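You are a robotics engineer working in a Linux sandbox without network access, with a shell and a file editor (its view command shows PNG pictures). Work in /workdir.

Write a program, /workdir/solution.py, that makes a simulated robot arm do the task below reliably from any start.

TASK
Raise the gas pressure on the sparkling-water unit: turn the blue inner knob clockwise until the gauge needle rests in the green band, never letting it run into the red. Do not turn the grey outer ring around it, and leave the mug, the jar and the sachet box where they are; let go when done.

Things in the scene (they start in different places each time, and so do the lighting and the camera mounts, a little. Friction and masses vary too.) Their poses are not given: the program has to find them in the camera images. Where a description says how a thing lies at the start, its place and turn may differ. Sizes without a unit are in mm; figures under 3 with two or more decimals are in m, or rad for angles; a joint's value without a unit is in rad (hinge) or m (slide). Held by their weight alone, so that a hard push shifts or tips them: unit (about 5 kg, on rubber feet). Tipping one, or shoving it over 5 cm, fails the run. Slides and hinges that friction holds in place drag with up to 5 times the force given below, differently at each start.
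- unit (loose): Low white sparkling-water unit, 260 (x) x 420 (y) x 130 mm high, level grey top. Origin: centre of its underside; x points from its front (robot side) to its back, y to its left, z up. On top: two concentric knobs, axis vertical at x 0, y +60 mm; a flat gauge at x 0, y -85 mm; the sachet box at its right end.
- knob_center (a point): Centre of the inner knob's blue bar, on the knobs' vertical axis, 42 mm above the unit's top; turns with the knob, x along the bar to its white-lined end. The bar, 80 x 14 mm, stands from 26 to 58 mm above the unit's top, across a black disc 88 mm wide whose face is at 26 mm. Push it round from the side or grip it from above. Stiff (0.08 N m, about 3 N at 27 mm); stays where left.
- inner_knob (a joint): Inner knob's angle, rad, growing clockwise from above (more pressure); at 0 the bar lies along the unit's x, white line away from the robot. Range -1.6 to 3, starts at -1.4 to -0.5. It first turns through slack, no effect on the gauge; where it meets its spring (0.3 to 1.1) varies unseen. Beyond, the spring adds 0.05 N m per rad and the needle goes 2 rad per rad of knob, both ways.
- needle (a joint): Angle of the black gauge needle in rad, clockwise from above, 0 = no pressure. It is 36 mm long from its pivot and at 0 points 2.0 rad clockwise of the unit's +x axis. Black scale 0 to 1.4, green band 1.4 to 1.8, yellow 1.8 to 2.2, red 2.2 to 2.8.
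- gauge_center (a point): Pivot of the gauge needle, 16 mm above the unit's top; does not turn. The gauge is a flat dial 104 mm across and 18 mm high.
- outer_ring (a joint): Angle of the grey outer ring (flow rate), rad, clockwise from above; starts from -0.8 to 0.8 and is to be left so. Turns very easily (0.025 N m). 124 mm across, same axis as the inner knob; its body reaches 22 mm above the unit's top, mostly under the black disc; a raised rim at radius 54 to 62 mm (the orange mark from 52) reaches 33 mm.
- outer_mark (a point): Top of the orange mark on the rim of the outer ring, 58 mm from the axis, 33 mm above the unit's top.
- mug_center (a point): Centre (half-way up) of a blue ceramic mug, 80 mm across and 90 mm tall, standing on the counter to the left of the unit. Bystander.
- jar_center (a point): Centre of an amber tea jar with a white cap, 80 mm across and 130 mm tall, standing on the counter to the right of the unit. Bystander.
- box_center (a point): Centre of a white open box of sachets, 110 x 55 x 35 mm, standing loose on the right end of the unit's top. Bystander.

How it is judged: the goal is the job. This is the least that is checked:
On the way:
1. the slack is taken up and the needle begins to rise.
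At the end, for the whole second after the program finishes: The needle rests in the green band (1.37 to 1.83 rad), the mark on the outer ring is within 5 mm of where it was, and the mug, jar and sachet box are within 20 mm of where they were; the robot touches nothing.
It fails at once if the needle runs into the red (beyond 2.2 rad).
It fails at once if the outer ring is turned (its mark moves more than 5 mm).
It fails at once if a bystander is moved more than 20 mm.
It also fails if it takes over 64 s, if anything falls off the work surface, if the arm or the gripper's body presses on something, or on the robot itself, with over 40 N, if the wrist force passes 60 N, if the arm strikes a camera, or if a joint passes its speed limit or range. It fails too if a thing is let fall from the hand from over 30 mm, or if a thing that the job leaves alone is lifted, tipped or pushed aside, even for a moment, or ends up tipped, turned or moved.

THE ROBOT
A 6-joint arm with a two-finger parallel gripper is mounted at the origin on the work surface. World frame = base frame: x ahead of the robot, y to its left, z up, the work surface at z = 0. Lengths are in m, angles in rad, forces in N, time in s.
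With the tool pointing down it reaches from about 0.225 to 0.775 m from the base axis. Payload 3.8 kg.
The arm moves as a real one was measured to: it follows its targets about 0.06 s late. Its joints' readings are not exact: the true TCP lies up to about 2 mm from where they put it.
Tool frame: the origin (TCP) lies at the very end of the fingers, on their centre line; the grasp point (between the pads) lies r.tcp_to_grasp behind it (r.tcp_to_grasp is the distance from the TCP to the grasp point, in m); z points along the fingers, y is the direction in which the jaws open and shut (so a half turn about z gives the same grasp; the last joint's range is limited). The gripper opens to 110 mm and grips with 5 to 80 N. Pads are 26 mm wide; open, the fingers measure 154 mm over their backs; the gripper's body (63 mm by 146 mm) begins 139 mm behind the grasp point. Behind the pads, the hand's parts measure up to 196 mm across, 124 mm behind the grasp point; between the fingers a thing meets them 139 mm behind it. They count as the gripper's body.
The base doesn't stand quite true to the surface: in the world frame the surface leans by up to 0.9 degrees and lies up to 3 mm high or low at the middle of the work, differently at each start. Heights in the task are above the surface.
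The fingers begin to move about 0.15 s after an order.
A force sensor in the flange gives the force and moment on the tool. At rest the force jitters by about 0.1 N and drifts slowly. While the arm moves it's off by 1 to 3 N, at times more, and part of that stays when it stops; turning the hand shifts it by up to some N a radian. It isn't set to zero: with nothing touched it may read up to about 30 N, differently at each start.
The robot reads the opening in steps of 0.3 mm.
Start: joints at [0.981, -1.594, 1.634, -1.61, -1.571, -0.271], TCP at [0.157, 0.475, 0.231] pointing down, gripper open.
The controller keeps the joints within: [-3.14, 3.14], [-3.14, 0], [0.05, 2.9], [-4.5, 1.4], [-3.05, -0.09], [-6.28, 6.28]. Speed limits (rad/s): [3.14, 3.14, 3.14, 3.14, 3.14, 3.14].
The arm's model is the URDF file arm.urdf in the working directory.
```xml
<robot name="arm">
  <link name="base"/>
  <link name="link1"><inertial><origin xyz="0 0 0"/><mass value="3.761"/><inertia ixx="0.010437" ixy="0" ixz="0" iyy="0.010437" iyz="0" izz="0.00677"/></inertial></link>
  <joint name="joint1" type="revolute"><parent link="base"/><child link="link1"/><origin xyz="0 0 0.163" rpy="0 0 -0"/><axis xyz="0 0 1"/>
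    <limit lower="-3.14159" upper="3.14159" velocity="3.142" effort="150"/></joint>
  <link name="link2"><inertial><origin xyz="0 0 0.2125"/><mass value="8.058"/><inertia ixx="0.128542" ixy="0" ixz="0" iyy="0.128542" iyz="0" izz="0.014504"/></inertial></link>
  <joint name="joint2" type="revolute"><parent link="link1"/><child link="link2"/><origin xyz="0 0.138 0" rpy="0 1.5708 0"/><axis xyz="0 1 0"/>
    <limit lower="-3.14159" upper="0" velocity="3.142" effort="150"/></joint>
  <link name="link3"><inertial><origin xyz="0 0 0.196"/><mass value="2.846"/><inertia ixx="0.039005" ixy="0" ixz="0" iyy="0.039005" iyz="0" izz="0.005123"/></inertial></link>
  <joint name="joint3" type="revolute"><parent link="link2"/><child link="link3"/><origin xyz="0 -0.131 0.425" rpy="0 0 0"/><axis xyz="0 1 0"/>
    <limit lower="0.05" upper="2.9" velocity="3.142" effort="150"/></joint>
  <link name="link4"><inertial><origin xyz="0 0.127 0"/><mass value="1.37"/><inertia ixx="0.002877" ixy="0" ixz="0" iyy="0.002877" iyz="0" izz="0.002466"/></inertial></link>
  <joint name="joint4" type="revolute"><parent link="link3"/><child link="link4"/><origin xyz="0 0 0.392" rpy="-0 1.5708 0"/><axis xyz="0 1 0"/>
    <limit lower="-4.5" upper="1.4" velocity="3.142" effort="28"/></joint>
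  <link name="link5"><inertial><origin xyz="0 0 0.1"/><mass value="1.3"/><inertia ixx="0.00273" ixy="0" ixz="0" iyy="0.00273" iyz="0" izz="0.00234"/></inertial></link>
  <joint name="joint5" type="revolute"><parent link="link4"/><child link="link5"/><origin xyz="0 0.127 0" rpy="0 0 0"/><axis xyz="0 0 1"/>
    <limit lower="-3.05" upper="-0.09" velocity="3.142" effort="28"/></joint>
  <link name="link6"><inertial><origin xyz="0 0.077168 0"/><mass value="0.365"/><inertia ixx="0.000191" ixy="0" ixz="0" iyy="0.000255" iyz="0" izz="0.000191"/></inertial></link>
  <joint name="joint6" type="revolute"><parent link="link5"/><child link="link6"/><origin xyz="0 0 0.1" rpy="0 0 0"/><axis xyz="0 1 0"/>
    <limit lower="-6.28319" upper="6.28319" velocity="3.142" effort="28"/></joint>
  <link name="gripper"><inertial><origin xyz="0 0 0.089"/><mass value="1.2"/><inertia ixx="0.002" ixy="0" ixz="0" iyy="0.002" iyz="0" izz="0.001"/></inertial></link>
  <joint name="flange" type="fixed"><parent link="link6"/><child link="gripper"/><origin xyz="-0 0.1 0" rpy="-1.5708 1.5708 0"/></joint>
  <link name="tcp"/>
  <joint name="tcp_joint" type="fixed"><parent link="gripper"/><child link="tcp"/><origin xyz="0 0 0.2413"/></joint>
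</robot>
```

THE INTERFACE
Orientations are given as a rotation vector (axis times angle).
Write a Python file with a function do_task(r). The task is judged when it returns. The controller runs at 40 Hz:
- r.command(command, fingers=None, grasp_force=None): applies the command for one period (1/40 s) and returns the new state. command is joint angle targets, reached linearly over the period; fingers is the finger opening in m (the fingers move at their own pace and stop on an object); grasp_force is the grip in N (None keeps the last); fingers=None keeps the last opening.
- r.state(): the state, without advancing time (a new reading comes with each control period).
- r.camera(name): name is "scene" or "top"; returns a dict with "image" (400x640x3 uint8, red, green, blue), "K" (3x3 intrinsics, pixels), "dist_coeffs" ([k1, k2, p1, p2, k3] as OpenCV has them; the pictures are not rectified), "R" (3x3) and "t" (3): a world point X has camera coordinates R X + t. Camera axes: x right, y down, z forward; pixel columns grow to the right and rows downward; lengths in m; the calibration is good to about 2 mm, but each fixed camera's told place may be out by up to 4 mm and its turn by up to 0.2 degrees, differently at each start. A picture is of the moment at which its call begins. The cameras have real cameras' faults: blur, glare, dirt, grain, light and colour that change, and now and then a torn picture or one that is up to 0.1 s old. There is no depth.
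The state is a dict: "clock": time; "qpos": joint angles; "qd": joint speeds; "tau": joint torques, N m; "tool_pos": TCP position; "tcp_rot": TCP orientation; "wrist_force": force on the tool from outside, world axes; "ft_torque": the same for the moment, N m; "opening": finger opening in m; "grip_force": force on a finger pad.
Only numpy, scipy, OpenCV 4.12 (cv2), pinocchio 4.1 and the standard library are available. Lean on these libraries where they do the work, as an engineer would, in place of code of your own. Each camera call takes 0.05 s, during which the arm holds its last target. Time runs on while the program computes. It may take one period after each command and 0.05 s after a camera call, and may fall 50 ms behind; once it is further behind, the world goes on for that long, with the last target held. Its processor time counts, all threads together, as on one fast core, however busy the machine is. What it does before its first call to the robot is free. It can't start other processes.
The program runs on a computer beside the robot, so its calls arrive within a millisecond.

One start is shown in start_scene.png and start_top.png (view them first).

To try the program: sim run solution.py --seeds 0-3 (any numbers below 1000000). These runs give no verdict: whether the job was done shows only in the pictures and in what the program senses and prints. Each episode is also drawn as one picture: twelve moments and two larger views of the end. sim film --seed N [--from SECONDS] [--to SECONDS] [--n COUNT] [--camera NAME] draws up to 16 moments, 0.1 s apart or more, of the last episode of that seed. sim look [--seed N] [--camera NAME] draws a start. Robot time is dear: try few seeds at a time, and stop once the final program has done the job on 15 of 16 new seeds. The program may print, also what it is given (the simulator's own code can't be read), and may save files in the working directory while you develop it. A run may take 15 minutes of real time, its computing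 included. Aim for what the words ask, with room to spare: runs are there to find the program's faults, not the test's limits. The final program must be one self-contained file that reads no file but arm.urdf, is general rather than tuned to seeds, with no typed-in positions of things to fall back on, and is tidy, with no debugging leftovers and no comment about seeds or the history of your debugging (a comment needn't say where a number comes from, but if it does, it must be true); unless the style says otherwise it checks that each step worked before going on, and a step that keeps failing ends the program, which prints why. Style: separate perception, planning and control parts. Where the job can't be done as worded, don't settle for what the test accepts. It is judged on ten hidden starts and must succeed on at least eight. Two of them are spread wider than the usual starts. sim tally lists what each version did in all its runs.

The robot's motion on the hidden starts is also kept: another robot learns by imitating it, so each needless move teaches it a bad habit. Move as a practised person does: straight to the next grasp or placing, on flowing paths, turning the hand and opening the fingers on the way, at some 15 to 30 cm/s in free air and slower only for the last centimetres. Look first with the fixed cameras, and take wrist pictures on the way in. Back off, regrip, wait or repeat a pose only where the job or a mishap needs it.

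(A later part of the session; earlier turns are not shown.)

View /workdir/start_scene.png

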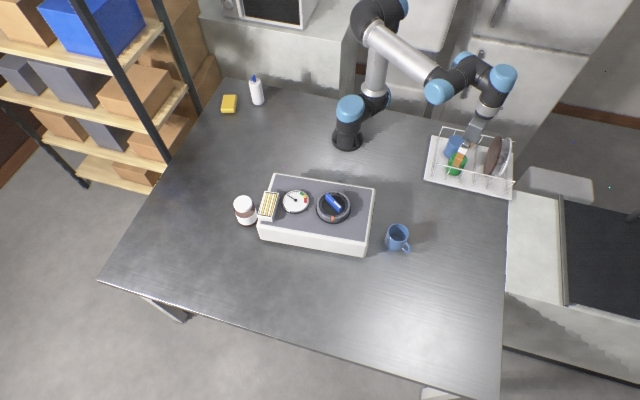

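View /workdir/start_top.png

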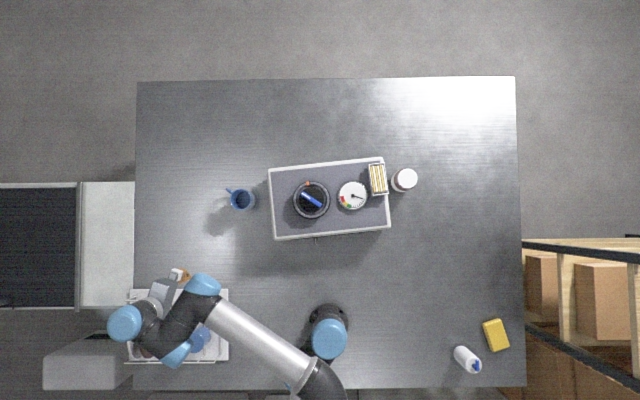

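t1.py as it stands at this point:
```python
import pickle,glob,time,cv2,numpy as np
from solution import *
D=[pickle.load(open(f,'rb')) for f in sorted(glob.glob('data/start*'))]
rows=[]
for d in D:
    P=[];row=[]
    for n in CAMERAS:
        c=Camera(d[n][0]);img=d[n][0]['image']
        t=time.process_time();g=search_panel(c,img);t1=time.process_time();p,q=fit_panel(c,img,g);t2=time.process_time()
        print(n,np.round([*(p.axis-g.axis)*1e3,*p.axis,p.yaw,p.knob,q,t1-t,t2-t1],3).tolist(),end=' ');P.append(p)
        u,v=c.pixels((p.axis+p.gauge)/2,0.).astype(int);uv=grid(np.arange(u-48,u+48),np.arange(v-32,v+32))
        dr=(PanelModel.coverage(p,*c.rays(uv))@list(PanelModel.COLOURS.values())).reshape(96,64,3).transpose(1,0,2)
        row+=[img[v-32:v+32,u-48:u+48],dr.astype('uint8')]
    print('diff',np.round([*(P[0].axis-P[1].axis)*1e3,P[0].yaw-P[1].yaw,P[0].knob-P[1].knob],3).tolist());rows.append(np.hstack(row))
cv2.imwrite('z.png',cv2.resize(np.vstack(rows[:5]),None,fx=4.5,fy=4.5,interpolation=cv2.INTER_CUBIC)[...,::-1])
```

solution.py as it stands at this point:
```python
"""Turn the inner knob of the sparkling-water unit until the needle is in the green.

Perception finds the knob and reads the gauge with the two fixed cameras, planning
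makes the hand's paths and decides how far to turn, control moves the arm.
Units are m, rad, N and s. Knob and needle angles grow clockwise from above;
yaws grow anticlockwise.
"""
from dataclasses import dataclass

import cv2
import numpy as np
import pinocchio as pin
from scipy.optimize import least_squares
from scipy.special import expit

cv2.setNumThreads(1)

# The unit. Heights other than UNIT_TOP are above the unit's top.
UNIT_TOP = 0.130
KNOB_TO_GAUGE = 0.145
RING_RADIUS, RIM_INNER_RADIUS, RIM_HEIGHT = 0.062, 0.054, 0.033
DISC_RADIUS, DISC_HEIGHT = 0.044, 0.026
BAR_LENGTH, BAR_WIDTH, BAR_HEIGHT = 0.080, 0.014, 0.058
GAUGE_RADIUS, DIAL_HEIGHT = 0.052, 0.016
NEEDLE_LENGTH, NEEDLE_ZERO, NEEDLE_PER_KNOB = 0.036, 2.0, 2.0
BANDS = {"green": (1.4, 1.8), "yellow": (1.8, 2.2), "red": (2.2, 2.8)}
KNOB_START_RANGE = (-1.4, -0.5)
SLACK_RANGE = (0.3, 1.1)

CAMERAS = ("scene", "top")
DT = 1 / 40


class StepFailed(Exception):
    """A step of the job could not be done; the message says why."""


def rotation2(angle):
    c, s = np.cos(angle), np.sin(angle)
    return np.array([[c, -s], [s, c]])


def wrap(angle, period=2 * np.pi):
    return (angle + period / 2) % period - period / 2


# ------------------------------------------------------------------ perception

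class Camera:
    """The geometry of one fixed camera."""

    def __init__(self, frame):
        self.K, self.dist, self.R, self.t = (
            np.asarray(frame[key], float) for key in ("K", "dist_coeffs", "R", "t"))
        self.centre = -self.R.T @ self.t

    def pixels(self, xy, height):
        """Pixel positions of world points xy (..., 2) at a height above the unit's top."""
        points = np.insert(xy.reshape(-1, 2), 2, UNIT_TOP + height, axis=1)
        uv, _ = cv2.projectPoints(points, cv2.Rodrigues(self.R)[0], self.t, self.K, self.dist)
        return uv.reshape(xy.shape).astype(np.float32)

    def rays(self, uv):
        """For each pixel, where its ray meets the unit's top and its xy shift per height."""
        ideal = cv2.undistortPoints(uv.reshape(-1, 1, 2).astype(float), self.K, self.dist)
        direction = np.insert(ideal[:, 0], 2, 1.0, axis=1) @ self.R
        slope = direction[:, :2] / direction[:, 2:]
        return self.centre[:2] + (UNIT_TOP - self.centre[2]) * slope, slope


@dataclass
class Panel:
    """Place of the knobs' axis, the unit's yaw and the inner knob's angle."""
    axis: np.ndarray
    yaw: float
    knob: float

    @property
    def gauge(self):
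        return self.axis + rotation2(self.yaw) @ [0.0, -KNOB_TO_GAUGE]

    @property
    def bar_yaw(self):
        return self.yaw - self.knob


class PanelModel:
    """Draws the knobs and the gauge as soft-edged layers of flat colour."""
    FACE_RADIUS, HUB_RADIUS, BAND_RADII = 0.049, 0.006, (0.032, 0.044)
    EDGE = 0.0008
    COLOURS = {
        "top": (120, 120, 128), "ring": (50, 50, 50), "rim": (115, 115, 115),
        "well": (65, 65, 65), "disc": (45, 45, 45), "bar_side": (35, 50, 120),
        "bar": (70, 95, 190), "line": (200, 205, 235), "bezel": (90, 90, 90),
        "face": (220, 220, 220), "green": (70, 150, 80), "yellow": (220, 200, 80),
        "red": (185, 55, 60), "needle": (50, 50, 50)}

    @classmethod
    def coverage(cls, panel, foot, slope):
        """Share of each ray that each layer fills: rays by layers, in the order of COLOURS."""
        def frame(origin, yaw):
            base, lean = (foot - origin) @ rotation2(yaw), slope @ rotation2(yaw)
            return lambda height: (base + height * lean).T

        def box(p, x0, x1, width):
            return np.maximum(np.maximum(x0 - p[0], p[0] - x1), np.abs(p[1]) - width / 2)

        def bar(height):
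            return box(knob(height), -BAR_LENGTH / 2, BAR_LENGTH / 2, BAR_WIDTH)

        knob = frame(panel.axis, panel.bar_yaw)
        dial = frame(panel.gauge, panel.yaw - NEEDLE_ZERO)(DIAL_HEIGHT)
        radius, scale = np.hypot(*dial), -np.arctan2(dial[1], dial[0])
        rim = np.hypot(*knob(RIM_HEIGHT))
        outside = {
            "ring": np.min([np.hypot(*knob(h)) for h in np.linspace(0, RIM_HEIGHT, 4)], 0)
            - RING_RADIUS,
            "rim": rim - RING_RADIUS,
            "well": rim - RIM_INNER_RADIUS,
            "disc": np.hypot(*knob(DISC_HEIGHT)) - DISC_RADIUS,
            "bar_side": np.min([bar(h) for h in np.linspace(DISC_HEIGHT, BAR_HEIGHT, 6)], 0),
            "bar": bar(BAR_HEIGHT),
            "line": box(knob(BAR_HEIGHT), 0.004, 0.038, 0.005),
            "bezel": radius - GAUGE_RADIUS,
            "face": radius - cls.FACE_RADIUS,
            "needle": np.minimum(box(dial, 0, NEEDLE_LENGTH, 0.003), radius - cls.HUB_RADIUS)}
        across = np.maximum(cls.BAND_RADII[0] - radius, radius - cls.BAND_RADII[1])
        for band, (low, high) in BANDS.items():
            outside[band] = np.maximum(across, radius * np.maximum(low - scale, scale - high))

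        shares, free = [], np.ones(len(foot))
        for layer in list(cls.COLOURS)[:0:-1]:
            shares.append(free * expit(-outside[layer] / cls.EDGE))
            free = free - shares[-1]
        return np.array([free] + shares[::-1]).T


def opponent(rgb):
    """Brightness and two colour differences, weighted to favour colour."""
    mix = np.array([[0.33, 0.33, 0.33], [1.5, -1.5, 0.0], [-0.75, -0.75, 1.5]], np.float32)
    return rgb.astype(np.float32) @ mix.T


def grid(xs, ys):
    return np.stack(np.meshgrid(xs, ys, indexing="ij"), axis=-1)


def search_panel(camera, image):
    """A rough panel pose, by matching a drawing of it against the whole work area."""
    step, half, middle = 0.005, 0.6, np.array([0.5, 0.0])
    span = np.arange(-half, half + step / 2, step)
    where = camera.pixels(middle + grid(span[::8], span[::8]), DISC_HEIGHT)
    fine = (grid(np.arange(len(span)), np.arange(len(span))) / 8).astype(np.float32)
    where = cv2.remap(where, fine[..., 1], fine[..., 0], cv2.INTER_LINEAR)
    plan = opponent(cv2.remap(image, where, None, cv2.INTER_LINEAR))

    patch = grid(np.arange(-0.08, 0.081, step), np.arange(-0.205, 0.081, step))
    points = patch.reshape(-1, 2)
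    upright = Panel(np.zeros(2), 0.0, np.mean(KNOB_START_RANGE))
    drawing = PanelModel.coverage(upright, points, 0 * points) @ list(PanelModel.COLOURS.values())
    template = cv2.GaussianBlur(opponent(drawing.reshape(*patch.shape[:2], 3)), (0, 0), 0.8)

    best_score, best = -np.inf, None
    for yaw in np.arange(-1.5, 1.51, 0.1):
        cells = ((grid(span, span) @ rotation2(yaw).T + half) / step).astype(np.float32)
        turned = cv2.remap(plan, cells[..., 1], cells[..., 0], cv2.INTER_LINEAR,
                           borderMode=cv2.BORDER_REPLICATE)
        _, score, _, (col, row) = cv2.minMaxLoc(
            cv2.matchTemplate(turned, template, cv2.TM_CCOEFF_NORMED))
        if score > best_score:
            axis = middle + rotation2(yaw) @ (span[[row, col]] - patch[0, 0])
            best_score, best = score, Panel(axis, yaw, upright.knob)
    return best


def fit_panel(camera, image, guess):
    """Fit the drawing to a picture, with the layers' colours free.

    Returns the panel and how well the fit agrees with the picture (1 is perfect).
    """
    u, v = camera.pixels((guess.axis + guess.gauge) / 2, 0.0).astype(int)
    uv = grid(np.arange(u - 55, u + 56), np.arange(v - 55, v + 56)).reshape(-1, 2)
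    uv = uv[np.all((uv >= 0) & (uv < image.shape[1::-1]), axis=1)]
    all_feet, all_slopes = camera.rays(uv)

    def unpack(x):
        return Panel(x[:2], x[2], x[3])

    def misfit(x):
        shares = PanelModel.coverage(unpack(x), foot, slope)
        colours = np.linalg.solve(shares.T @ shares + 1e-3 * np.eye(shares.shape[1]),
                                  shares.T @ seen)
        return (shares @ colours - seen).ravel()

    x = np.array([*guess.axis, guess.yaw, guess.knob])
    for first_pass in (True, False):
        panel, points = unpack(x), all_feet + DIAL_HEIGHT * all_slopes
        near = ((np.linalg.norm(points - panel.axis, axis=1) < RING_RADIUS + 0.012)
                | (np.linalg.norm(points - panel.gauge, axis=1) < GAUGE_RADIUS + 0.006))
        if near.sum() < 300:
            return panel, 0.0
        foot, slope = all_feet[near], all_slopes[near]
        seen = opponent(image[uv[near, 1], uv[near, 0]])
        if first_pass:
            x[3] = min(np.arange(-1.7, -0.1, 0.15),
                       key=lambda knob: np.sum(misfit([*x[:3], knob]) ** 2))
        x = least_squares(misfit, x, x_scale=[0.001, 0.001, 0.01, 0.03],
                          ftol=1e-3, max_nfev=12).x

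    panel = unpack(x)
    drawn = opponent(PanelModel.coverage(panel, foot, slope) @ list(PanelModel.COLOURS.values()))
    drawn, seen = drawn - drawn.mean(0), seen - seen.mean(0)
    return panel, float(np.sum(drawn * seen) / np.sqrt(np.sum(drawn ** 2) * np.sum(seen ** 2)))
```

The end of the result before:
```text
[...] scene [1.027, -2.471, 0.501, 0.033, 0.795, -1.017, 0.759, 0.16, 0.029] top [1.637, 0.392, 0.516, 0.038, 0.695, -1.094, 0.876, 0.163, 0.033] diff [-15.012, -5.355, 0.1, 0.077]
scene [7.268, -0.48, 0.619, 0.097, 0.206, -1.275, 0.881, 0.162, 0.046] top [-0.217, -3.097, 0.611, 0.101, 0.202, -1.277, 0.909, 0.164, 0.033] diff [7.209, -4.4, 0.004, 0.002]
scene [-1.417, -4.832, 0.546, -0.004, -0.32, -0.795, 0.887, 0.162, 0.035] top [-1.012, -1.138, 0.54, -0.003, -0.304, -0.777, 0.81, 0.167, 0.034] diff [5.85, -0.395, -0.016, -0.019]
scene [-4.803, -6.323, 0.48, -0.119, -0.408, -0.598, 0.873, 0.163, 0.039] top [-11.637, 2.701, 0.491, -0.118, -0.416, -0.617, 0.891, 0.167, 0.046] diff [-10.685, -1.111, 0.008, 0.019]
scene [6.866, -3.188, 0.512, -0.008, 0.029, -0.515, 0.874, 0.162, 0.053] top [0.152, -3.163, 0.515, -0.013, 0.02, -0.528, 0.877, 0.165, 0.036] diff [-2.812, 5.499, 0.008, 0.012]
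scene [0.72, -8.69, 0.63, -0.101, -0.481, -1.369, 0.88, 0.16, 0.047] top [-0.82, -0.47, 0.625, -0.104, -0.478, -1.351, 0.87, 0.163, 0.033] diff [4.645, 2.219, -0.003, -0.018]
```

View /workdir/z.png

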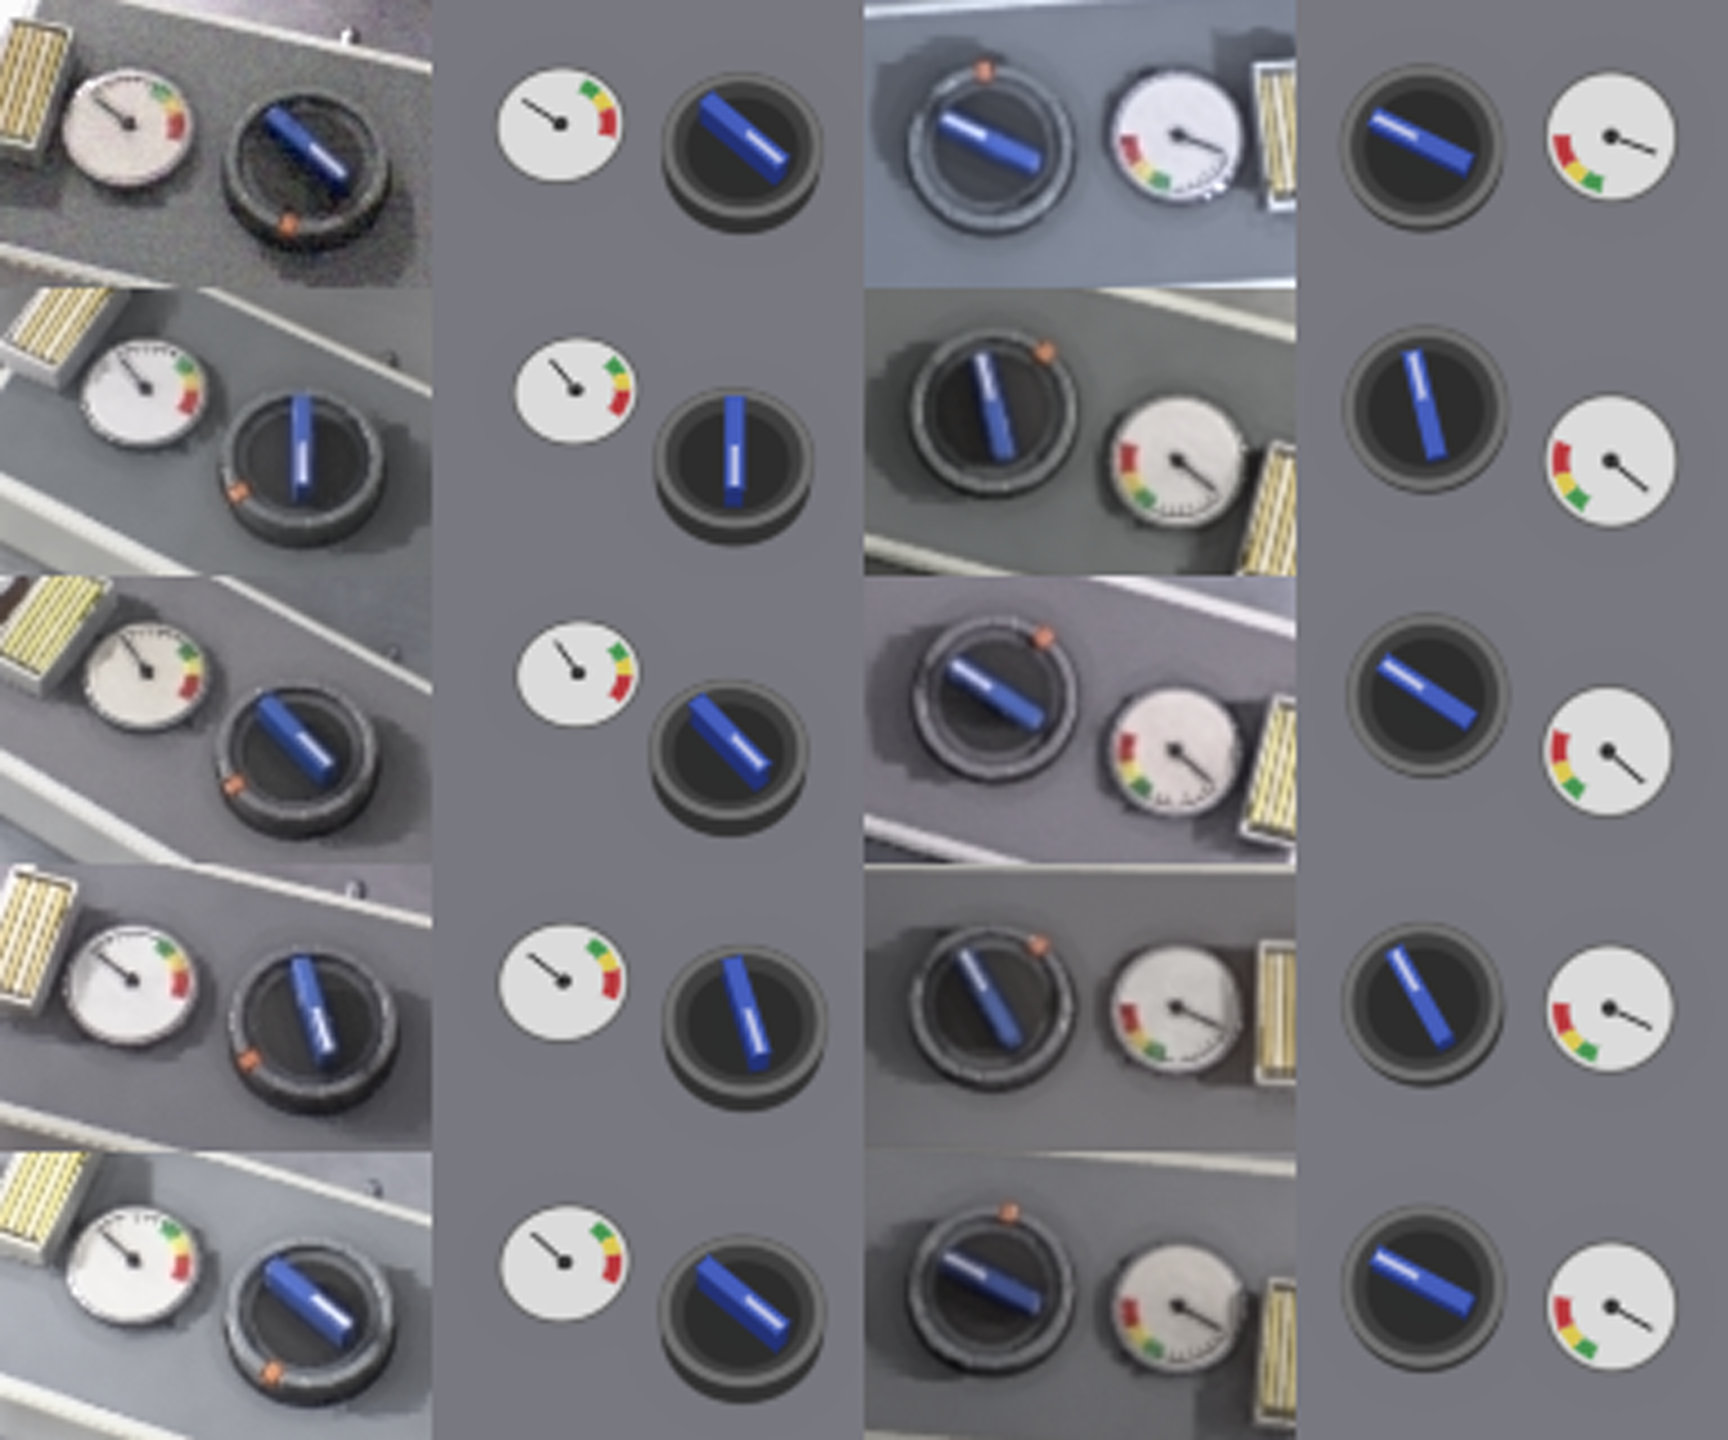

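```bash
cd /workdir; python - <<'E'
s=open('solution.py').read()
i=s.index('def search_panel')
s=s[:i]
s=s.replace('''        return np.array([free] + shares[::-1]).T
''','''        return np.array([free] + shares[::-1]).T

    @classmethod
    def draw(cls, panel, foot, slope):
        return opponent(cls.coverage(panel, foot, slope) @ list(cls.COLOURS.values()))
''')
s+='''def correlation(a, b):
    """Normalised correlation of two lists of colours."""
    a, b = a - a.mean(0), b - b.mean(0)
    return float(np.sum(a * b) / np.sqrt(np.sum(a * a) * np.sum(b * b) + 1e-9))


def search_panel(camera, image):
    """A rough panel pose, by matching a drawing of it against all of the arm's reach."""
    step, half, middle = 0.006, 0.6, np.array([0.5, 0.0])
    span = np.arange(-half, half + step / 2, step)
    area = grid(span, span)
    plan = opponent(cv2.remap(image, camera.pixels(middle + area, DIAL_HEIGHT), None,
                              cv2.INTER_LINEAR))
    patch = grid(np.arange(-0.08, 0.081, step), np.arange(-0.205, 0.081, step))
    upright = Panel(np.zeros(2), 0.0, np.mean(KNOB_START_RANGE))
    _, view_slope = camera.rays(camera.pixels(middle, 0.0))

    best_score, best = -np.inf, None
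    for yaw in np.arange(-1.5, 1.51, 0.1):
        slope = view_slope @ rotation2(yaw)
        template = PanelModel.draw(upright, patch.reshape(-1, 2) - DIAL_HEIGHT * slope, slope)
        template = cv2.GaussianBlur(template.reshape(*patch.shape[:2], 3), (0, 0), 0.7)
        cells = ((area @ rotation2(yaw).T + half) / step).astype(np.float32)
        turned = cv2.remap(plan, cells[..., 1], cells[..., 0], cv2.INTER_LINEAR,
                           borderMode=cv2.BORDER_REFLECT)
        _, score, _, (col, row) = cv2.minMaxLoc(
            cv2.matchTemplate(turned, template, cv2.TM_CCOEFF_NORMED))
        if score > best_score:
            axis = middle + rotation2(yaw) @ (span[[row, col]] - patch[0, 0])
            best_score, best = score, Panel(axis, yaw, upright.knob)
    return best


def fit_panel(camera, image, guess):
    """Fit the drawing to a picture, with the layers' colours free.

    Returns the panel and how well it agrees with the picture (1 is perfect).
    """
    u, v = camera.pixels((guess.axis + guess.gauge) / 2, 0.0).astype(int)
    uv = grid(np.arange(u - 55, u + 56), np.arange(v - 55, v + 56)).reshape(-1, 2)
    uv = uv[np.all((uv >= 0) & (uv < image.shape[1::-1]), axis=1)]
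    if len(uv) < 5000:
        return guess, 0.0
    feet, slopes = camera.rays(uv)

    def surroundings(panel):
        points = feet + DIAL_HEIGHT * slopes
        near = ((np.linalg.norm(points - panel.axis, axis=1) < RING_RADIUS + 0.012)
                | (np.linalg.norm(points - panel.gauge, axis=1) < GAUGE_RADIUS + 0.006))
        return feet[near], slopes[near], opponent(image[uv[near, 1], uv[near, 0]])

    def misfit(x, foot, slope, seen):
        shares = PanelModel.coverage(Panel(x[:2], *x[2:]), foot, slope)
        colours = np.linalg.solve(shares.T @ shares + 1e-3 * np.eye(shares.shape[1]),
                                  shares.T @ seen)
        return (shares @ colours - seen).ravel()

    def agreement(panel, foot, slope, seen):
        return correlation(PanelModel.draw(panel, foot, slope), seen)

    region = surroundings(guess)
    starts = [Panel(guess.gauge + rotation2(yaw) @ [0.0, KNOB_TO_GAUGE], yaw, knob)
              for yaw in guess.yaw + np.linspace(-0.12, 0.12, 5)
              for knob in np.arange(-1.7, -0.1, 0.25)]
    panel = max(starts, key=lambda start: agreement(start, *region))
    for _ in range(2):
        region = surroundings(panel)
        x = least_squares(misfit, [*panel.axis, panel.yaw, panel.knob], args=region,
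                          x_scale=[0.001, 0.001, 0.01, 0.03], ftol=1e-3, max_nfev=12).x
        panel = Panel(x[:2], *x[2:])
    return panel, agreement(panel, *region)


class GaugeReader:
    """Reads the needle in one camera, as a thin dark line running out from the pivot."""
    ANGLES = np.arange(-0.5, 3.1, 0.02)
    RADII = np.arange(0.012, 0.031, 0.003)
    FLANK = 0.0065

    def __init__(self, camera, panel, image):
        """panel is this camera's own fit, so that the camera's pose error cancels."""
        def pixels(angles, radii, sideways=0.0):
            yaw = (panel.yaw - NEEDLE_ZERO - angles)[:, None, None]
            along = np.concatenate([np.cos(yaw), np.sin(yaw)], axis=-1)
            offsets = radii[:, None] * along + sideways * along[..., ::-1] * [-1, 1]
            return camera.pixels(panel.gauge + offsets, DIAL_HEIGHT)

        self.lines = [pixels(self.ANGLES, self.RADII, s) for s in (-self.FLANK, 0.0, self.FLANK)]
        self.scale = pixels(np.arange(0.8, 3.4, 0.05), np.array([0.036, 0.040]))
        self.clear_scale = self._scale_colours(image)
        self.clear_contrast = self._ridge(image)[1].max()

    def _scale_colours(self, image):
        return opponent(cv2.remap(image, self.scale, None, cv2.INTER_LINEAR)).reshape(-1, 3)[:, 1:]

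    def _ridge(self, image):
        """For each angle, how dark its line is against the flanks: on average and throughout."""
        left, centre, right = (cv2.remap(image, line, None, cv2.INTER_CUBIC).mean(axis=2)
                               for line in self.lines)
        darkness = 1 - centre / (np.minimum(left, right) + 1)
        return darkness.mean(axis=1), np.percentile(darkness, 25, axis=1)

    def read(self, image):
        """The needle's angle, or None if the dial is hidden or the picture is unclear."""
        if correlation(self._scale_colours(image), self.clear_scale) < 0.6:
            return None
        mean, throughout = self._ridge(image)
        peak = throughout.argmax()
        near = np.abs(self.ANGLES - self.ANGLES[peak]) < 0.3
        if (throughout[peak] < max(0.4 * self.clear_contrast, 0.04)
                or throughout[~near].max() > 0.6 * throughout[peak] or mean[near].max() <= 0):
            return None
        weights = np.maximum(mean - 0.4 * mean[near].max(), 0) * near
        return float(weights @ self.ANGLES / weights.sum())


class Perception:
    """Finds the panel at the start and reads its gauge from then on."""
    MIN_AGREEMENT = 0.7
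    TRUST = {"scene": 0.4, "top": 0.6}

    def __init__(self, robot):
        self.robot = robot
        self.readers = {}

    def locate_panel(self):
        """The panel as both cameras see it; as one sees it if they keep disagreeing."""
        views = {}
        for _ in range(3):
            for name in CAMERAS:
                view = self._view(name, hints=[panel for _, panel, _ in views.values()])
                if view:
                    views[name] = view
            if len(views) == 2 and self._same(*(panel for _, panel, _ in views.values())):
                break
        else:
            if not views:
                raise StepFailed("neither camera shows the knob and a gauge at zero")
            best = max(views, key=lambda name: views[name][0])
            views = {best: views[best]}
        self.readers = {name: reader for name, (_, _, reader) in views.items()}
        x = np.average([[*p.axis, p.yaw, p.knob] for _, p, _ in views.values()], axis=0,
                       weights=[self.TRUST[name] for name in views])
        return Panel(x[:2], *x[2:])

    def read_needle(self):
        """The needle's angle from the first camera that shows it, or None."""
        for name, reader in list(self.readers.items()):
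            needle = reader.read(self.robot.camera(name)["image"])
            if needle is not None:
                self.readers = {name: reader, **self.readers}  # ask this one first next time
                return needle
        return None

    def needle_at_rest(self):
        """The needle's angle once two pictures agree on it, or None."""
        readings = []
        for _ in range(4):
            needle = self.read_needle()
            if needle is not None:
                for earlier in readings:
                    if abs(needle - earlier) < 0.06:
                        return (needle + earlier) / 2
                readings.append(needle)
        return None

    def _view(self, name, hints):
        """(agreement, panel, gauge reader) from a new picture, or None if the fit is poor."""
        frame = self.robot.camera(name)
        camera, image = Camera(frame), frame["image"]
        for guess in [*hints, None]:
            panel, agreement = fit_panel(camera, image, guess or search_panel(camera, image))
            if agreement > self.MIN_AGREEMENT:
                reader = GaugeReader(camera, panel, image)
                needle = reader.read(image)
                if needle is not None and abs(needle) < 0.08:
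                    return agreement, panel, reader
        return None

    @staticmethod
    def _same(a, b):
        return (np.linalg.norm(a.axis - b.axis) < 0.018 and abs(a.yaw - b.yaw) < 0.05
                and abs(a.knob - b.knob) < 0.12)


# -------------------------------------------------------------------- planning
# A hand pose is (x, y, z, yaw): the TCP, with the fingers down and the tool's x axis at yaw.

GRASP_Z = UNIT_TOP + 0.041      # fingertips above the outer ring's rim, half-way down the bar
CLEAR_Z = UNIT_TOP + BAR_HEIGHT + 0.04
NEEDLE_GOAL = np.mean(BANDS["green"])


def grasp_pose(axis, bar_yaw, hand_yaw):
    """Astride the bar, whichever way round takes the smaller turn of the hand."""
    return np.array([*axis, GRASP_Z, hand_yaw + wrap(bar_yaw - hand_yaw, np.pi)])


def timed_path(points, speed_limit, acceleration=0.7):
    """Hand poses, one per period, along the Bezier curve of these poses, from rest to rest.

    speed_limit maps the distances covered and remaining to a speed.
    """
    u = np.linspace(0, 1, 400)
    curve = BPoly(np.array(points)[:, None], [0, 1])(u)
    ds = np.linalg.norm(np.diff(curve, axis=0) * [1, 1, 1, 0.1], axis=1) + 1e-9
    s = np.concatenate([[0], np.cumsum(ds)])
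    left = s[-1] - s
    speed = np.minimum(speed_limit(s, left), np.sqrt(2 * acceleration * np.minimum(s, left)))
    t = np.concatenate([[0], np.cumsum(2 * ds / (speed[1:] + speed[:-1]))])
    ticks = np.arange(1, np.ceil(t[-1] / DT) + 1) * DT
    return np.stack([np.interp(ticks, t, column) for column in curve.T], axis=1)


def at_height(pose, z):
    return np.array([pose[0], pose[1], z, pose[3]])


def approach_path(start, grasp):
    """One arc that rises from the start and comes straight down on the bar."""
    lift = at_height(start + 0.1 * (grasp - start), max(start[2], CLEAR_Z) + 0.07)
    above = [at_height(grasp, CLEAR_Z + dz) for dz in (0.07, 0.04, 0.0)]
    return timed_path([start, lift, *above, grasp],
                      lambda done, left: np.minimum(0.28, 0.04 + 2.5 * left))


def withdraw_path(start, aside=(0.0, 0.0)):
    """Straight up off the bar, then bending aside if asked to."""
    above = at_height(start, CLEAR_Z)
    return timed_path([start, above, above, above + [*aside, 0.0, 0.0]],
                      lambda done, left: np.minimum(0.2, 0.06 + 3.0 * done))


class TurnPlan:
    """Decides from the gauge readings how far to turn the knob, how fast, and when to look."""
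    RISEN = 0.12            # a needle above this has surely left zero
    BLIND_NEEDLE = 1.85     # the most that the needle may reach while the slack is unknown
    FAST, SLOW, ACCELERATION = 1.5, 0.7, 3.0

    def __init__(self):
        self.least_slack = SLACK_RANGE[0]
        self.slacks = []
        self.next_look = SLACK_RANGE[0] + 0.5

    @property
    def goal(self):
        if self.slacks:
            return np.median(self.slacks[-3:]) + NEEDLE_GOAL / NEEDLE_PER_KNOB
        return self.least_slack + self.BLIND_NEEDLE / NEEDLE_PER_KNOB

    def observe(self, knob, needle, at_rest=False):
        """Take in a reading (None if there was none) made at this knob angle."""
        self.next_look = knob + (0.15 if needle is None else 0.3)
        if needle is None:
            return
        slack = knob - needle / NEEDLE_PER_KNOB
        if slack > SLACK_RANGE[1] + 0.3:
            raise StepFailed("the needle does not follow the knob")
        if needle < self.RISEN:
            self.least_slack = max(self.least_slack, min(slack, SLACK_RANGE[1]) - 0.1)
        elif at_rest:
            self.slacks = [slack]
            self.next_look = np.inf
        else:
            self.slacks.append(slack)

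    def wants_look(self, knob):
        return self.next_look <= knob < self.goal - 0.1

    def speed(self, knob, speed):
        """The next period's turning speed: brisk through the sure slack, then slow."""
        error = self.goal - knob
        sure_slack = max(SLACK_RANGE[0] + 0.2 - knob, 0.0)
        wanted = min(self.FAST, np.sqrt(self.SLOW ** 2 + self.ACCELERATION * sure_slack),
                     np.sqrt(self.ACCELERATION * abs(error)), abs(error) / DT)
        step = self.ACCELERATION * DT
        return np.clip(np.sign(error) * wanted, speed - 2 * step, speed + step)


# --------------------------------------------------------------------- control

class Arm:
    """Moves the hand, fingers down, through poses (x, y, z, yaw)."""
    MAX_JOINT_SPEED = 2.8

    def __init__(self, robot, model):
        self.robot, self.model, self.data = robot, model, model.createData()
        self.tcp = model.getFrameId("tcp")
        self.state = robot.state()
        self.q = np.array(self.state["qpos"], float)
        self.target = np.array([*self.state["tool_pos"], self._measured_yaw()])
        self.tare()

    def _measured_yaw(self):
        rotation = pin.exp3(np.asarray(self.state["tcp_rot"], float))
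        return np.arctan2(rotation[1, 0], rotation[0, 0])

    @property
    def yaw(self):
        """The hand's measured yaw, counted in the same turns as the target's."""
        return self.target[3] + wrap(self._measured_yaw() - self.target[3])

    @property
    def force(self):
        return np.asarray(self.state["wrist_force"]) - self.force_zero

    def tare(self):
        self.force_zero = np.array(self.state["wrist_force"], float)

    def solve(self, pose, q):
        """Joint angles near q that put the hand at pose."""
        goal = pin.SE3(pin.rpy.rpyToMatrix(np.pi, 0.0, pose[3]), np.array(pose[:3]))
        for _ in range(20):
            pin.framesForwardKinematics(self.model, self.data, q)
            error = pin.log6(self.data.oMf[self.tcp].actInv(goal)).vector
            if np.linalg.norm(error) < 1e-6:
                if np.all((self.model.lowerPositionLimit < q) & (q < self.model.upperPositionLimit)):
                    return q
                break
            jacobian = pin.computeFrameJacobian(self.model, self.data, q, self.tcp, pin.LOCAL)
            q = q + np.linalg.lstsq(jacobian, error, rcond=1e-4)[0]
        raise StepFailed(f"the hand cannot reach {np.round(pose[:3], 3)}")

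    def step(self, pose, fingers=None, grasp_force=None):
        q = self.solve(pose, self.q)
        if np.abs(q - self.q).max() > self.MAX_JOINT_SPEED * DT:
            raise StepFailed("the path would move a joint too fast")
        self.q, self.target = q, np.array(pose)
        self.state = self.robot.command(q, fingers=fingers, grasp_force=grasp_force)

    def follow(self, path, fingers=None):
        for pose in path:
            self.step(pose, fingers)


class KnobHand:
    """Grips and turns the bar, giving way sideways so that the hand settles on the knob's axis."""
    OPENING, GRIP_FORCE, TOUCH_FORCE = 0.040, 40.0, 10.0
    GIVE, DEAD_BAND, MAX_GIVE_SPEED = 0.0008, 2.0, 0.02     # m/s per N, N, m/s
    BUMP_FORCE, MAX_FORCE = 12.0, 35.0

    def __init__(self, arm, panel):
        self.arm = arm
        self.unit_yaw = panel.yaw
        self.axis, self.knob = panel.axis, panel.knob
        self.knob_at_zero_yaw = None

    def reach(self):
        """Bring the open fingers astride the bar."""
        arm = self.arm
        grasp = grasp_pose(self.axis, self.unit_yaw - self.knob, arm.target[3])
        for pose in approach_path(arm.target, grasp):
            arm.step(pose, self.OPENING)
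            if pose[2] > UNIT_TOP + BAR_HEIGHT + 0.012:
                arm.tare()
            elif np.linalg.norm(arm.force) > self.BUMP_FORCE:
                raise StepFailed("the fingers met something on the way down to the bar")

    def grip(self):
        arm = self.arm
        arm.tare()
        held = 0
        for _ in range(int(2.5 / DT)):
            shut = arm.state["opening"] < BAR_WIDTH + 0.002
            self._comply(0.0, fingers=0.0, grasp_force=self.GRIP_FORCE if shut else self.TOUCH_FORCE)
            held = held + 1 if self._holding() and arm.state["grip_force"] > 0.7 * self.GRIP_FORCE else 0
            if held >= 2:
                self.knob_at_zero_yaw = self.knob + arm.yaw
                return
        raise StepFailed(f"no grip on the bar: the fingers stand {arm.state['opening']:.3f} m apart")

    def turn(self, plan, perception):
        """Turn to the plan's goal, looking at the gauge on the way, and come to rest."""
        arm, speed = self.arm, 0.0
        while True:
            ordered = self.knob_at_zero_yaw - arm.target[3]
            if abs(plan.goal - ordered) < 0.002 and abs(ordered - self.knob) < 0.01:
                return
            if plan.wants_look(self.knob):
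                plan.observe(self.knob, perception.read_needle())
            speed = plan.speed(ordered, speed)
            self._comply(speed)
            self.knob = self.knob_at_zero_yaw - arm.yaw
            if not self._holding():
                raise StepFailed("the bar slipped in the fingers")

    def release(self):
        """Open the fingers clear of the bar."""
        arm = self.arm
        for _ in range(int(1.5 / DT)):
            arm.step(arm.target, self.OPENING)
            if arm.state["opening"] > self.OPENING - 0.012:
                self.axis = arm.target[:2]
                return
        raise StepFailed("the fingers do not open")

    def withdraw(self, aside=0.0):
        """Rise off the bar, and move this far away from the gauge."""
        self.arm.follow(withdraw_path(self.arm.target, rotation2(self.unit_yaw) @ [0.0, aside]))

    def _holding(self):
        return abs(self.arm.state["opening"] - BAR_WIDTH) < 0.005

    def _comply(self, turn_speed, **gripper):
        force = self.arm.force
        if np.linalg.norm(force) > self.MAX_FORCE:
            raise StepFailed("the knob pushes back too hard")
        size = np.linalg.norm(force[:2]) + 1e-9
        give = np.clip(self.GIVE * (size - self.DEAD_BAND), 0.0, self.MAX_GIVE_SPEED)
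        velocity = np.array([*(give * force[:2] / size), 0.0, -turn_speed])
        self.arm.step(self.arm.target + velocity * DT, **gripper)


# --------------------------------------------------------------------- the job

def on_goal(needle, tolerance):
    return needle is not None and abs(needle - NEEDLE_GOAL) < tolerance


def set_pressure(hand, plan, perception):
    """With the bar in hand, turn until the needle is mid-green or cannot be seen."""
    for _ in range(4):
        hand.turn(plan, perception)
        needle = perception.needle_at_rest()
        plan.observe(hand.knob, needle, at_rest=True)
        if needle is None or on_goal(needle, 0.1):
            return needle
    raise StepFailed("the needle will not settle in the green band")


def raise_pressure(robot, model):
    perception, plan = Perception(robot), TurnPlan()
    panel = perception.locate_panel()
    hand = KnobHand(Arm(robot, model), panel)
    for _ in range(3):
        hand.reach()
        hand.grip()
        needle = set_pressure(hand, plan, perception)
        hand.release()
        hand.withdraw()
        needle = perception.needle_at_rest()
        if on_goal(needle, 0.15):
            return needle
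        plan.observe(hand.knob, needle, at_rest=True)
    raise StepFailed("could not confirm the needle in the green band")


def do_task(r):
    model = pin.buildModelFromUrdf("arm.urdf")
    try:
        needle = raise_pressure(r, model)
        print(f"Done: the needle rests at {needle:.2f} rad.")
    except StepFailed as reason:
        print(f"Stopped: {reason}.")
'''
s=s.replace("from scipy.optimize","from scipy.interpolate import BPoly\nfrom scipy.optimize")
s=s.replace('''        points = np.insert(xy.reshape(-1, 2), 2, UNIT_TOP + height, axis=1)
        uv, _ = cv2.projectPoints(points, cv2.Rodrigues(self.R)[0], self.t, self.K, self.dist)
''','''        points = np.insert(xy.reshape(-1, 2), 2, UNIT_TOP + height, axis=1)
        uv, _ = cv2.projectPoints(points, cv2.Rodrigues(self.R)[0], self.t, self.K, self.dist)
''')
open('solution.py','w').write(s)
E
cat > t1.py <<'E'
import pickle,glob,time,cv2,numpy as np
from solution import *
F=sorted(glob.glob('data/start*'))
for f in F:
    d=pickle.load(open(f,'rb'));print(f)
    for k in range(3):
      P=[]
      for n in CAMERAS:
        c=Camera(d[n][k]);img=d[n][k]['image']
        t=time.process_time();g=search_panel(c,img);t1=time.process_time();p,q=fit_panel(c,img,g);t2=time.process_time()
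        R=GaugeReader(c,p,img)
        print(n,np.round([*p.axis,p.yaw,p.knob,q,t1-t,t2-t1,R.clear_contrast,R.read(d[n][k-1]['image']) or 9],3).tolist(),end=' ');P.append(p)
      print('diff',np.round([*(P[0].axis-P[1].axis)*1e3,P[0].yaw-P[1].yaw,P[0].knob-P[1].knob],3).tolist())
E
OPENBLAS_NUM_THREADS=1 python t1.py
cat > wrap.py <<'E'

_do=do_task
def do_task(r):
    import pickle
    L={'cmd':[],'cam':[],'ev':[]}
    class W:
        tcp_to_grasp=r.tcp_to_grasp
        def state(s): return r.state()
        def command(s,q,fingers=None,grasp_force=None):
            st=r.command(q,fingers=fingers,grasp_force=grasp_force);L['cmd'].append((np.array(q),fingers,grasp_force,st));return st
        def camera(s,n):
            t=r.state();c=r.camera(n);L['cam'].append((n,t,c));return c
    def trace(cls,name,show=False):
        f=getattr(cls,name)
        def g(self,*a,**k):
            t=r.state()['clock'];o=f(self,*a,**k);L['ev'].append((name,t,r.state()['clock']))
            print(name,'%.2f-%.2f'%(t,r.state()['clock']),np.round([x for x in a if isinstance(x,float)],3) if show else '',o if o is not None else '');return o
        setattr(cls,name,g)
    for n in('reach','grip','turn','release','withdraw'): trace(KnobHand,n)
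    trace(Perception,'locate_panel');trace(TurnPlan,'observe',True)
    try: _do(W())
    finally:
        k=int(abs([c for n,t,c in L['cam'] if n=='top'][0]['t'][0])*1e6);print('log',k)
        pickle.dump(L,open(f'data/run_{k}.pkl','wb'))
E
python - <<'E'
from solution import *
s=np.array([.157,.475,.231,-1.9]);p=approach_path(s,np.array([.6,.05,GRASP_Z,-1]))
print(len(p)*DT);v=np.linalg.norm(np.diff(p[:,:3],axis=0),axis=1)/DT
print(np.c_[p[1:],v][::5].round(3))
E
```

```text
data/start_11558.pkl
scene [0.608, 0.054, 0.068, -1.044, 0.875, 0.139, 0.047, 0.408, 0.017] top [0.606, 0.056, 0.056, -1.041, 0.896, 0.134, 0.05, 0.389, -0.019] diff [1.147, -1.529, 0.012, -0.004]
scene [0.608, 0.054, 0.068, -1.05, 0.875, 0.131, 0.044, 0.417, 0.018] top [0.606, 0.056, 0.056, -1.041, 0.895, 0.132, 0.049, 0.394, -0.019] diff [1.229, -1.503, 0.012, -0.009]
scene [0.608, 0.054, 0.068, -1.045, 0.877, 0.131, 0.046, 0.421, 0.016] top [0.606, 0.056, 0.055, -1.037, 0.897, 0.131, 0.049, 0.386, -0.019] diff [1.08, -1.551, 0.013, -0.008]
data/start_12874.pkl
scene [0.517, 0.05, -0.234, -0.493, 0.892, 0.137, 0.048, 0.307, 0.078] top [0.52, 0.047, -0.241, -0.501, 0.895, 0.138, 0.05, 0.426, 0.011] diff [-2.202, 3.18, 0.008, 0.008]
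scene [0.517, 0.05, -0.234, -0.493, 0.892, 0.145, 0.048, 0.305, 0.077] top [0.52, 0.047, -0.241, -0.501, 0.895, 0.136, 0.048, 0.425, 0.013] diff [-2.193, 3.182, 0.007, 0.008]
scene [0.517, 0.05, -0.234, -0.493, 0.893, 0.13, 0.046, 0.304, 0.076] top [0.52, 0.047, -0.241, -0.501, 0.895, 0.133, 0.048, 0.423, 0.013] diff [-2.193, 3.179, 0.007, 0.008]
data/start_13684.pkl
scene [0.561, 0.047, -0.258, -1.275, 0.886, 0.138, 0.054, 0.328, 0.068] top [0.558, 0.043, -0.27, -1.28, 0.881, 0.135, 0.05, 0.443, 0.001] diff [2.904, 4.303, 0.012, 0.004]
scene [0.561, 0.047, -0.258, -1.275, 0.887, 0.137, 0.054, 0.331, 0.067] top [0.558, 0.043, -0.27, -1.28, 0.884, 0.133, 0.05, 0.442, 0.001] diff [2.88, 4.314, 0.012, 0.005]
scene [0.561, 0.047, -0.258, -1.275, 0.886, 0.136, 0.054, 0.324, 0.066] top [0.558, 0.043, -0.27, -1.281, 0.884, 0.132, 0.049, 0.436, -0.0] diff [2.885, 4.308, 0.012, 0.006]
data/start_15405.pkl
scene [0.652, 0.145, 0.001, -0.527, 0.891, 0.134, 0.043, 0.407, 0.021] top [0.652, 0.143, -0.003, -0.529, 0.883, 0.136, 0.047, 0.413, -0.022] diff [-0.374, 2.331, 0.004, 0.002]
scene [0.652, 0.145, 0.002, -0.526, 0.89, 0.139, 0.044, 0.405, 0.023] top [0.652, 0.143, -0.002, -0.527, 0.881, 0.143, 0.048, 0.408, -0.017] diff [-0.356, 2.322, 0.004, 0.0]
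scene [0.652, 0.145, 0.002, -0.525, 0.888, 0.146, 0.045, 0.407, 0.027] top [0.652, 0.143, -0.003, -0.527, 0.882, 0.144, 0.049, 0.408, -0.017] diff [-0.388, 2.34, 0.005, 0.002]
data/start_17397.pkl
scene [0.655, 0.072, -0.057, -1.169, 0.881, 0.144, 0.061, 0.384, 0.077] top [0.649, 0.071, -0.061, -1.167, 0.87, 0.136, 0.057, 0.429, 0.009] diff [5.69, 1.112, 0.004, -0.001]
scene [0.655, 0.072, -0.057, -1.169, 0.881, 0.137, 0.061, 0.386, 0.077] top [0.649, 0.071, -0.062, -1.169, 0.878, 0.136, 0.057, 0.419, 0.004] diff [5.669, 1.134, 0.006, 0.0]
scene [0.655, 0.072, -0.057, -1.169, 0.881, 0.136, 0.061, 0.386, 0.077] top [0.649, 0.071, -0.064, -1.172, 0.884, 0.136, 0.058, 0.427, -0.005] diff [5.655, 1.164, 0.007, 0.003]
data/start_18447.pkl
scene [0.468, 0.06, 0.31, -1.172, 0.873, 0.14, 0.046, 0.414, 0.038] top [0.465, 0.057, 0.309, -1.135, 0.882, 0.15, 0.051, 0.394, -0.008] diff [2.776, 3.037, 0.001, -0.037]
scene [0.468, 0.06, 0.31, -1.171, 0.873, 0.148, 0.046, 0.41, 0.038] top [0.465, 0.057, 0.309, -1.136, 0.882, 0.151, 0.051, 0.395, -0.008] diff [2.749, 3.029, 0.001, -0.035]
scene [0.468, 0.06, 0.31, -1.171, 0.873, 0.149, 0.046, 0.41, 0.039] top [0.465, 0.057, 0.309, -1.136, 0.882, 0.145, 0.05, 0.399, -0.006] diff [2.74, 3.041, 0.002, -0.034]
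data/start_21408.pkl
scene [0.511, 0.041, 0.697, -1.134, 0.886, 0.146, 0.05, 0.445, 0.045] top [0.516, 0.038, 0.694, -1.095, 0.876, 0.152, 0.05, 0.281, -0.026] diff [-4.879, 2.774, 0.003, -0.04]
scene [0.511, 0.041, 0.697, -1.134, 0.886, 0.15, 0.05, 0.441, 0.044] top [0.516, 0.038, 0.695, -1.098, 0.875, 0.149, 0.051, 0.297, -0.024] diff [-4.848, 2.806, 0.002, -0.036]
scene [0.511, 0.041, 0.698, -1.128, 0.886, 0.15, 0.05, 0.437, 0.045] top [0.516, 0.038, 0.695, -1.091, 0.874, 0.145, 0.05, 0.276, -0.031] diff [-4.942, 2.734, 0.003, -0.037]
data/start_25272.pkl
scene [0.619, 0.097, 0.206, -1.275, 0.88, 0.152, 0.056, 0.404, -0.007] top [0.611, 0.101, 0.203, -1.276, 0.909, 0.15, 0.053, 0.334, -0.053] diff [7.292, -4.379, 0.003, 0.001]
scene [0.619, 0.097, 0.205, -1.277, 0.879, 0.15, 0.048, 0.401, -0.01] top [0.611, 0.101, 0.203, -1.277, 0.91, 0.15, 0.054, 0.344, -0.052] diff [7.361, -4.384, 0.002, -0.001]
scene [0.619, 0.097, 0.205, -1.278, 0.878, 0.149, 0.049, 0.401, -0.012] top [0.611, 0.101, 0.203, -1.276, 0.909, 0.144, 0.054, 0.335, -0.053] diff [7.353, -4.383, 0.002, -0.001]
data/start_27762.pkl
scene [0.546, -0.004, -0.32, -0.792, 0.887, 0.136, 0.041, 0.412, 0.062] top [0.54, -0.003, -0.304, -0.775, 0.81, 0.134, 0.047, 0.141, 0.081] diff [5.808, -0.403, -0.016, -0.017]
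scene [0.546, -0.004, -0.32, -0.792, 0.887, 0.134, 0.041, 0.413, 0.061] top [0.54, -0.004, -0.309, -0.781, 0.812, 0.135, 0.048, 0.083, 0.065] diff [5.677, -0.273, -0.011, -0.01]
scene [0.546, -0.004, -0.32, -0.793, 0.887, 0.135, 0.044, 0.415, 0.06] top [0.541, -0.004, -0.323, -0.798, 0.805, 0.134, 0.046, 0.062, -0.014] diff [5.154, -0.202, 0.003, 0.006]
data/start_5016.pkl
scene [0.48, -0.119, -0.408, -0.598, 0.873, 0.148, 0.039, 0.319, 0.081] top [0.491, -0.118, -0.416, -0.617, 0.891, 0.143, 0.05, 0.404, 0.038] diff [-10.792, -1.129, 0.008, 0.019]
scene [0.48, -0.119, -0.408, -0.602, 0.874, 0.146, 0.04, 0.311, 0.082] top [0.491, -0.118, -0.416, -0.618, 0.891, 0.145, 0.05, 0.403, 0.037] diff [-10.762, -1.129, 0.008, 0.016]
scene [0.48, -0.119, -0.41, -0.604, 0.88, 0.145, 0.042, 0.319, 0.067] top [0.491, -0.118, -0.416, -0.618, 0.891, 0.147, 0.051, 0.402, 0.037] diff [-10.725, -1.14, 0.006, 0.014]
data/start_6397.pkl
scene [0.513, -0.008, 0.026, -0.514, 0.876, 0.145, 0.053, 0.395, 0.058] top [0.515, -0.013, 0.02, -0.528, 0.877, 0.147, 0.06, 0.402, -0.005] diff [-2.659, 5.545, 0.005, 0.014]
scene [0.513, -0.008, 0.026, -0.513, 0.875, 0.147, 0.053, 0.39, 0.06] top [0.515, -0.013, 0.02, -0.526, 0.878, 0.147, 0.059, 0.41, -0.009] diff [-2.701, 5.549, 0.007, 0.013]
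scene [0.512, -0.008, 0.027, -0.512, 0.875, 0.15, 0.053, 0.392, 0.063] top [0.515, -0.013, 0.02, -0.529, 0.877, 0.149, 0.059, 0.418, -0.006] diff [-2.694, 5.541, 0.007, 0.018]
data/start_6604.pkl
scene [0.63, -0.101, -0.481, -1.368, 0.88, 0.15, 0.045, 0.342, 0.036] top [0.625, -0.104, -0.477, -1.35, 0.87, 0.152, 0.061, 0.342, 0.033] diff [4.714, 2.252, -0.004, -0.018]
scene [0.63, -0.101, -0.481, -1.367, 0.88, 0.15, 0.045, 0.347, 0.037] top [0.625, -0.104, -0.477, -1.349, 0.874, 0.143, 0.059, 0.342, 0.032] diff [4.722, 2.257, -0.003, -0.018]
scene [0.63, -0.101, -0.481, -1.368, 0.88, 0.14, 0.043, 0.344, 0.035] top [0.625, -0.104, -0.478, -1.353, 0.88, 0.135, 0.056, 0.356, 0.028] diff [4.794, 2.293, -0.003, -0.015]
3.1500000000000004
[[ 0.157  0.475  0.232 -1.899  0.02 ]
 [ 0.163  0.469  0.238 -1.888  0.113]
 [ 0.176  0.457  0.247 -1.861  0.199]
 [ 0.198  0.436  0.256 -1.817  0.277]
 [ 0.222  0.412  0.263 -1.768  0.277]
 [ 0.247  0.389  0.268 -1.717  0.277]
 [ 0.272  0.365  0.273 -1.667  0.277]
 [ 0.297  0.341  0.276 -1.616  0.277]
 [ 0.321  0.317  0.278 -1.566  0.277]
 [ 0.346  0.293  0.28  -1.515  0.277]
 [ 0.371  0.269  0.281 -1.464  0.277]
 [ 0.396  0.245  0.282 -1.414  0.277]
 [ 0.421  0.221  0.282 -1.363  0.277]
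 [ 0.446  0.197  0.281 -1.312  0.277]
 [ 0.471  0.173  0.279 -1.261  0.277]
 [ 0.496  0.15   0.277 -1.211  0.277]
 [ 0.521  0.126  0.273 -1.16   0.277]
 [ 0.546  0.102  0.267 -1.11   0.277]
 [ 0.57   0.079  0.257 -1.062  0.277]
 [ 0.589  0.06   0.24  -1.022  0.228]
 [ 0.598  0.052  0.22  -1.005  0.167]
 [ 0.6    0.05   0.203 -1.001  0.123]
 [ 0.6    0.05   0.19  -1.     0.09 ]
 [ 0.6    0.05   0.18  -1.     0.066]
 [ 0.6    0.05   0.174 -1.     0.048]]
```

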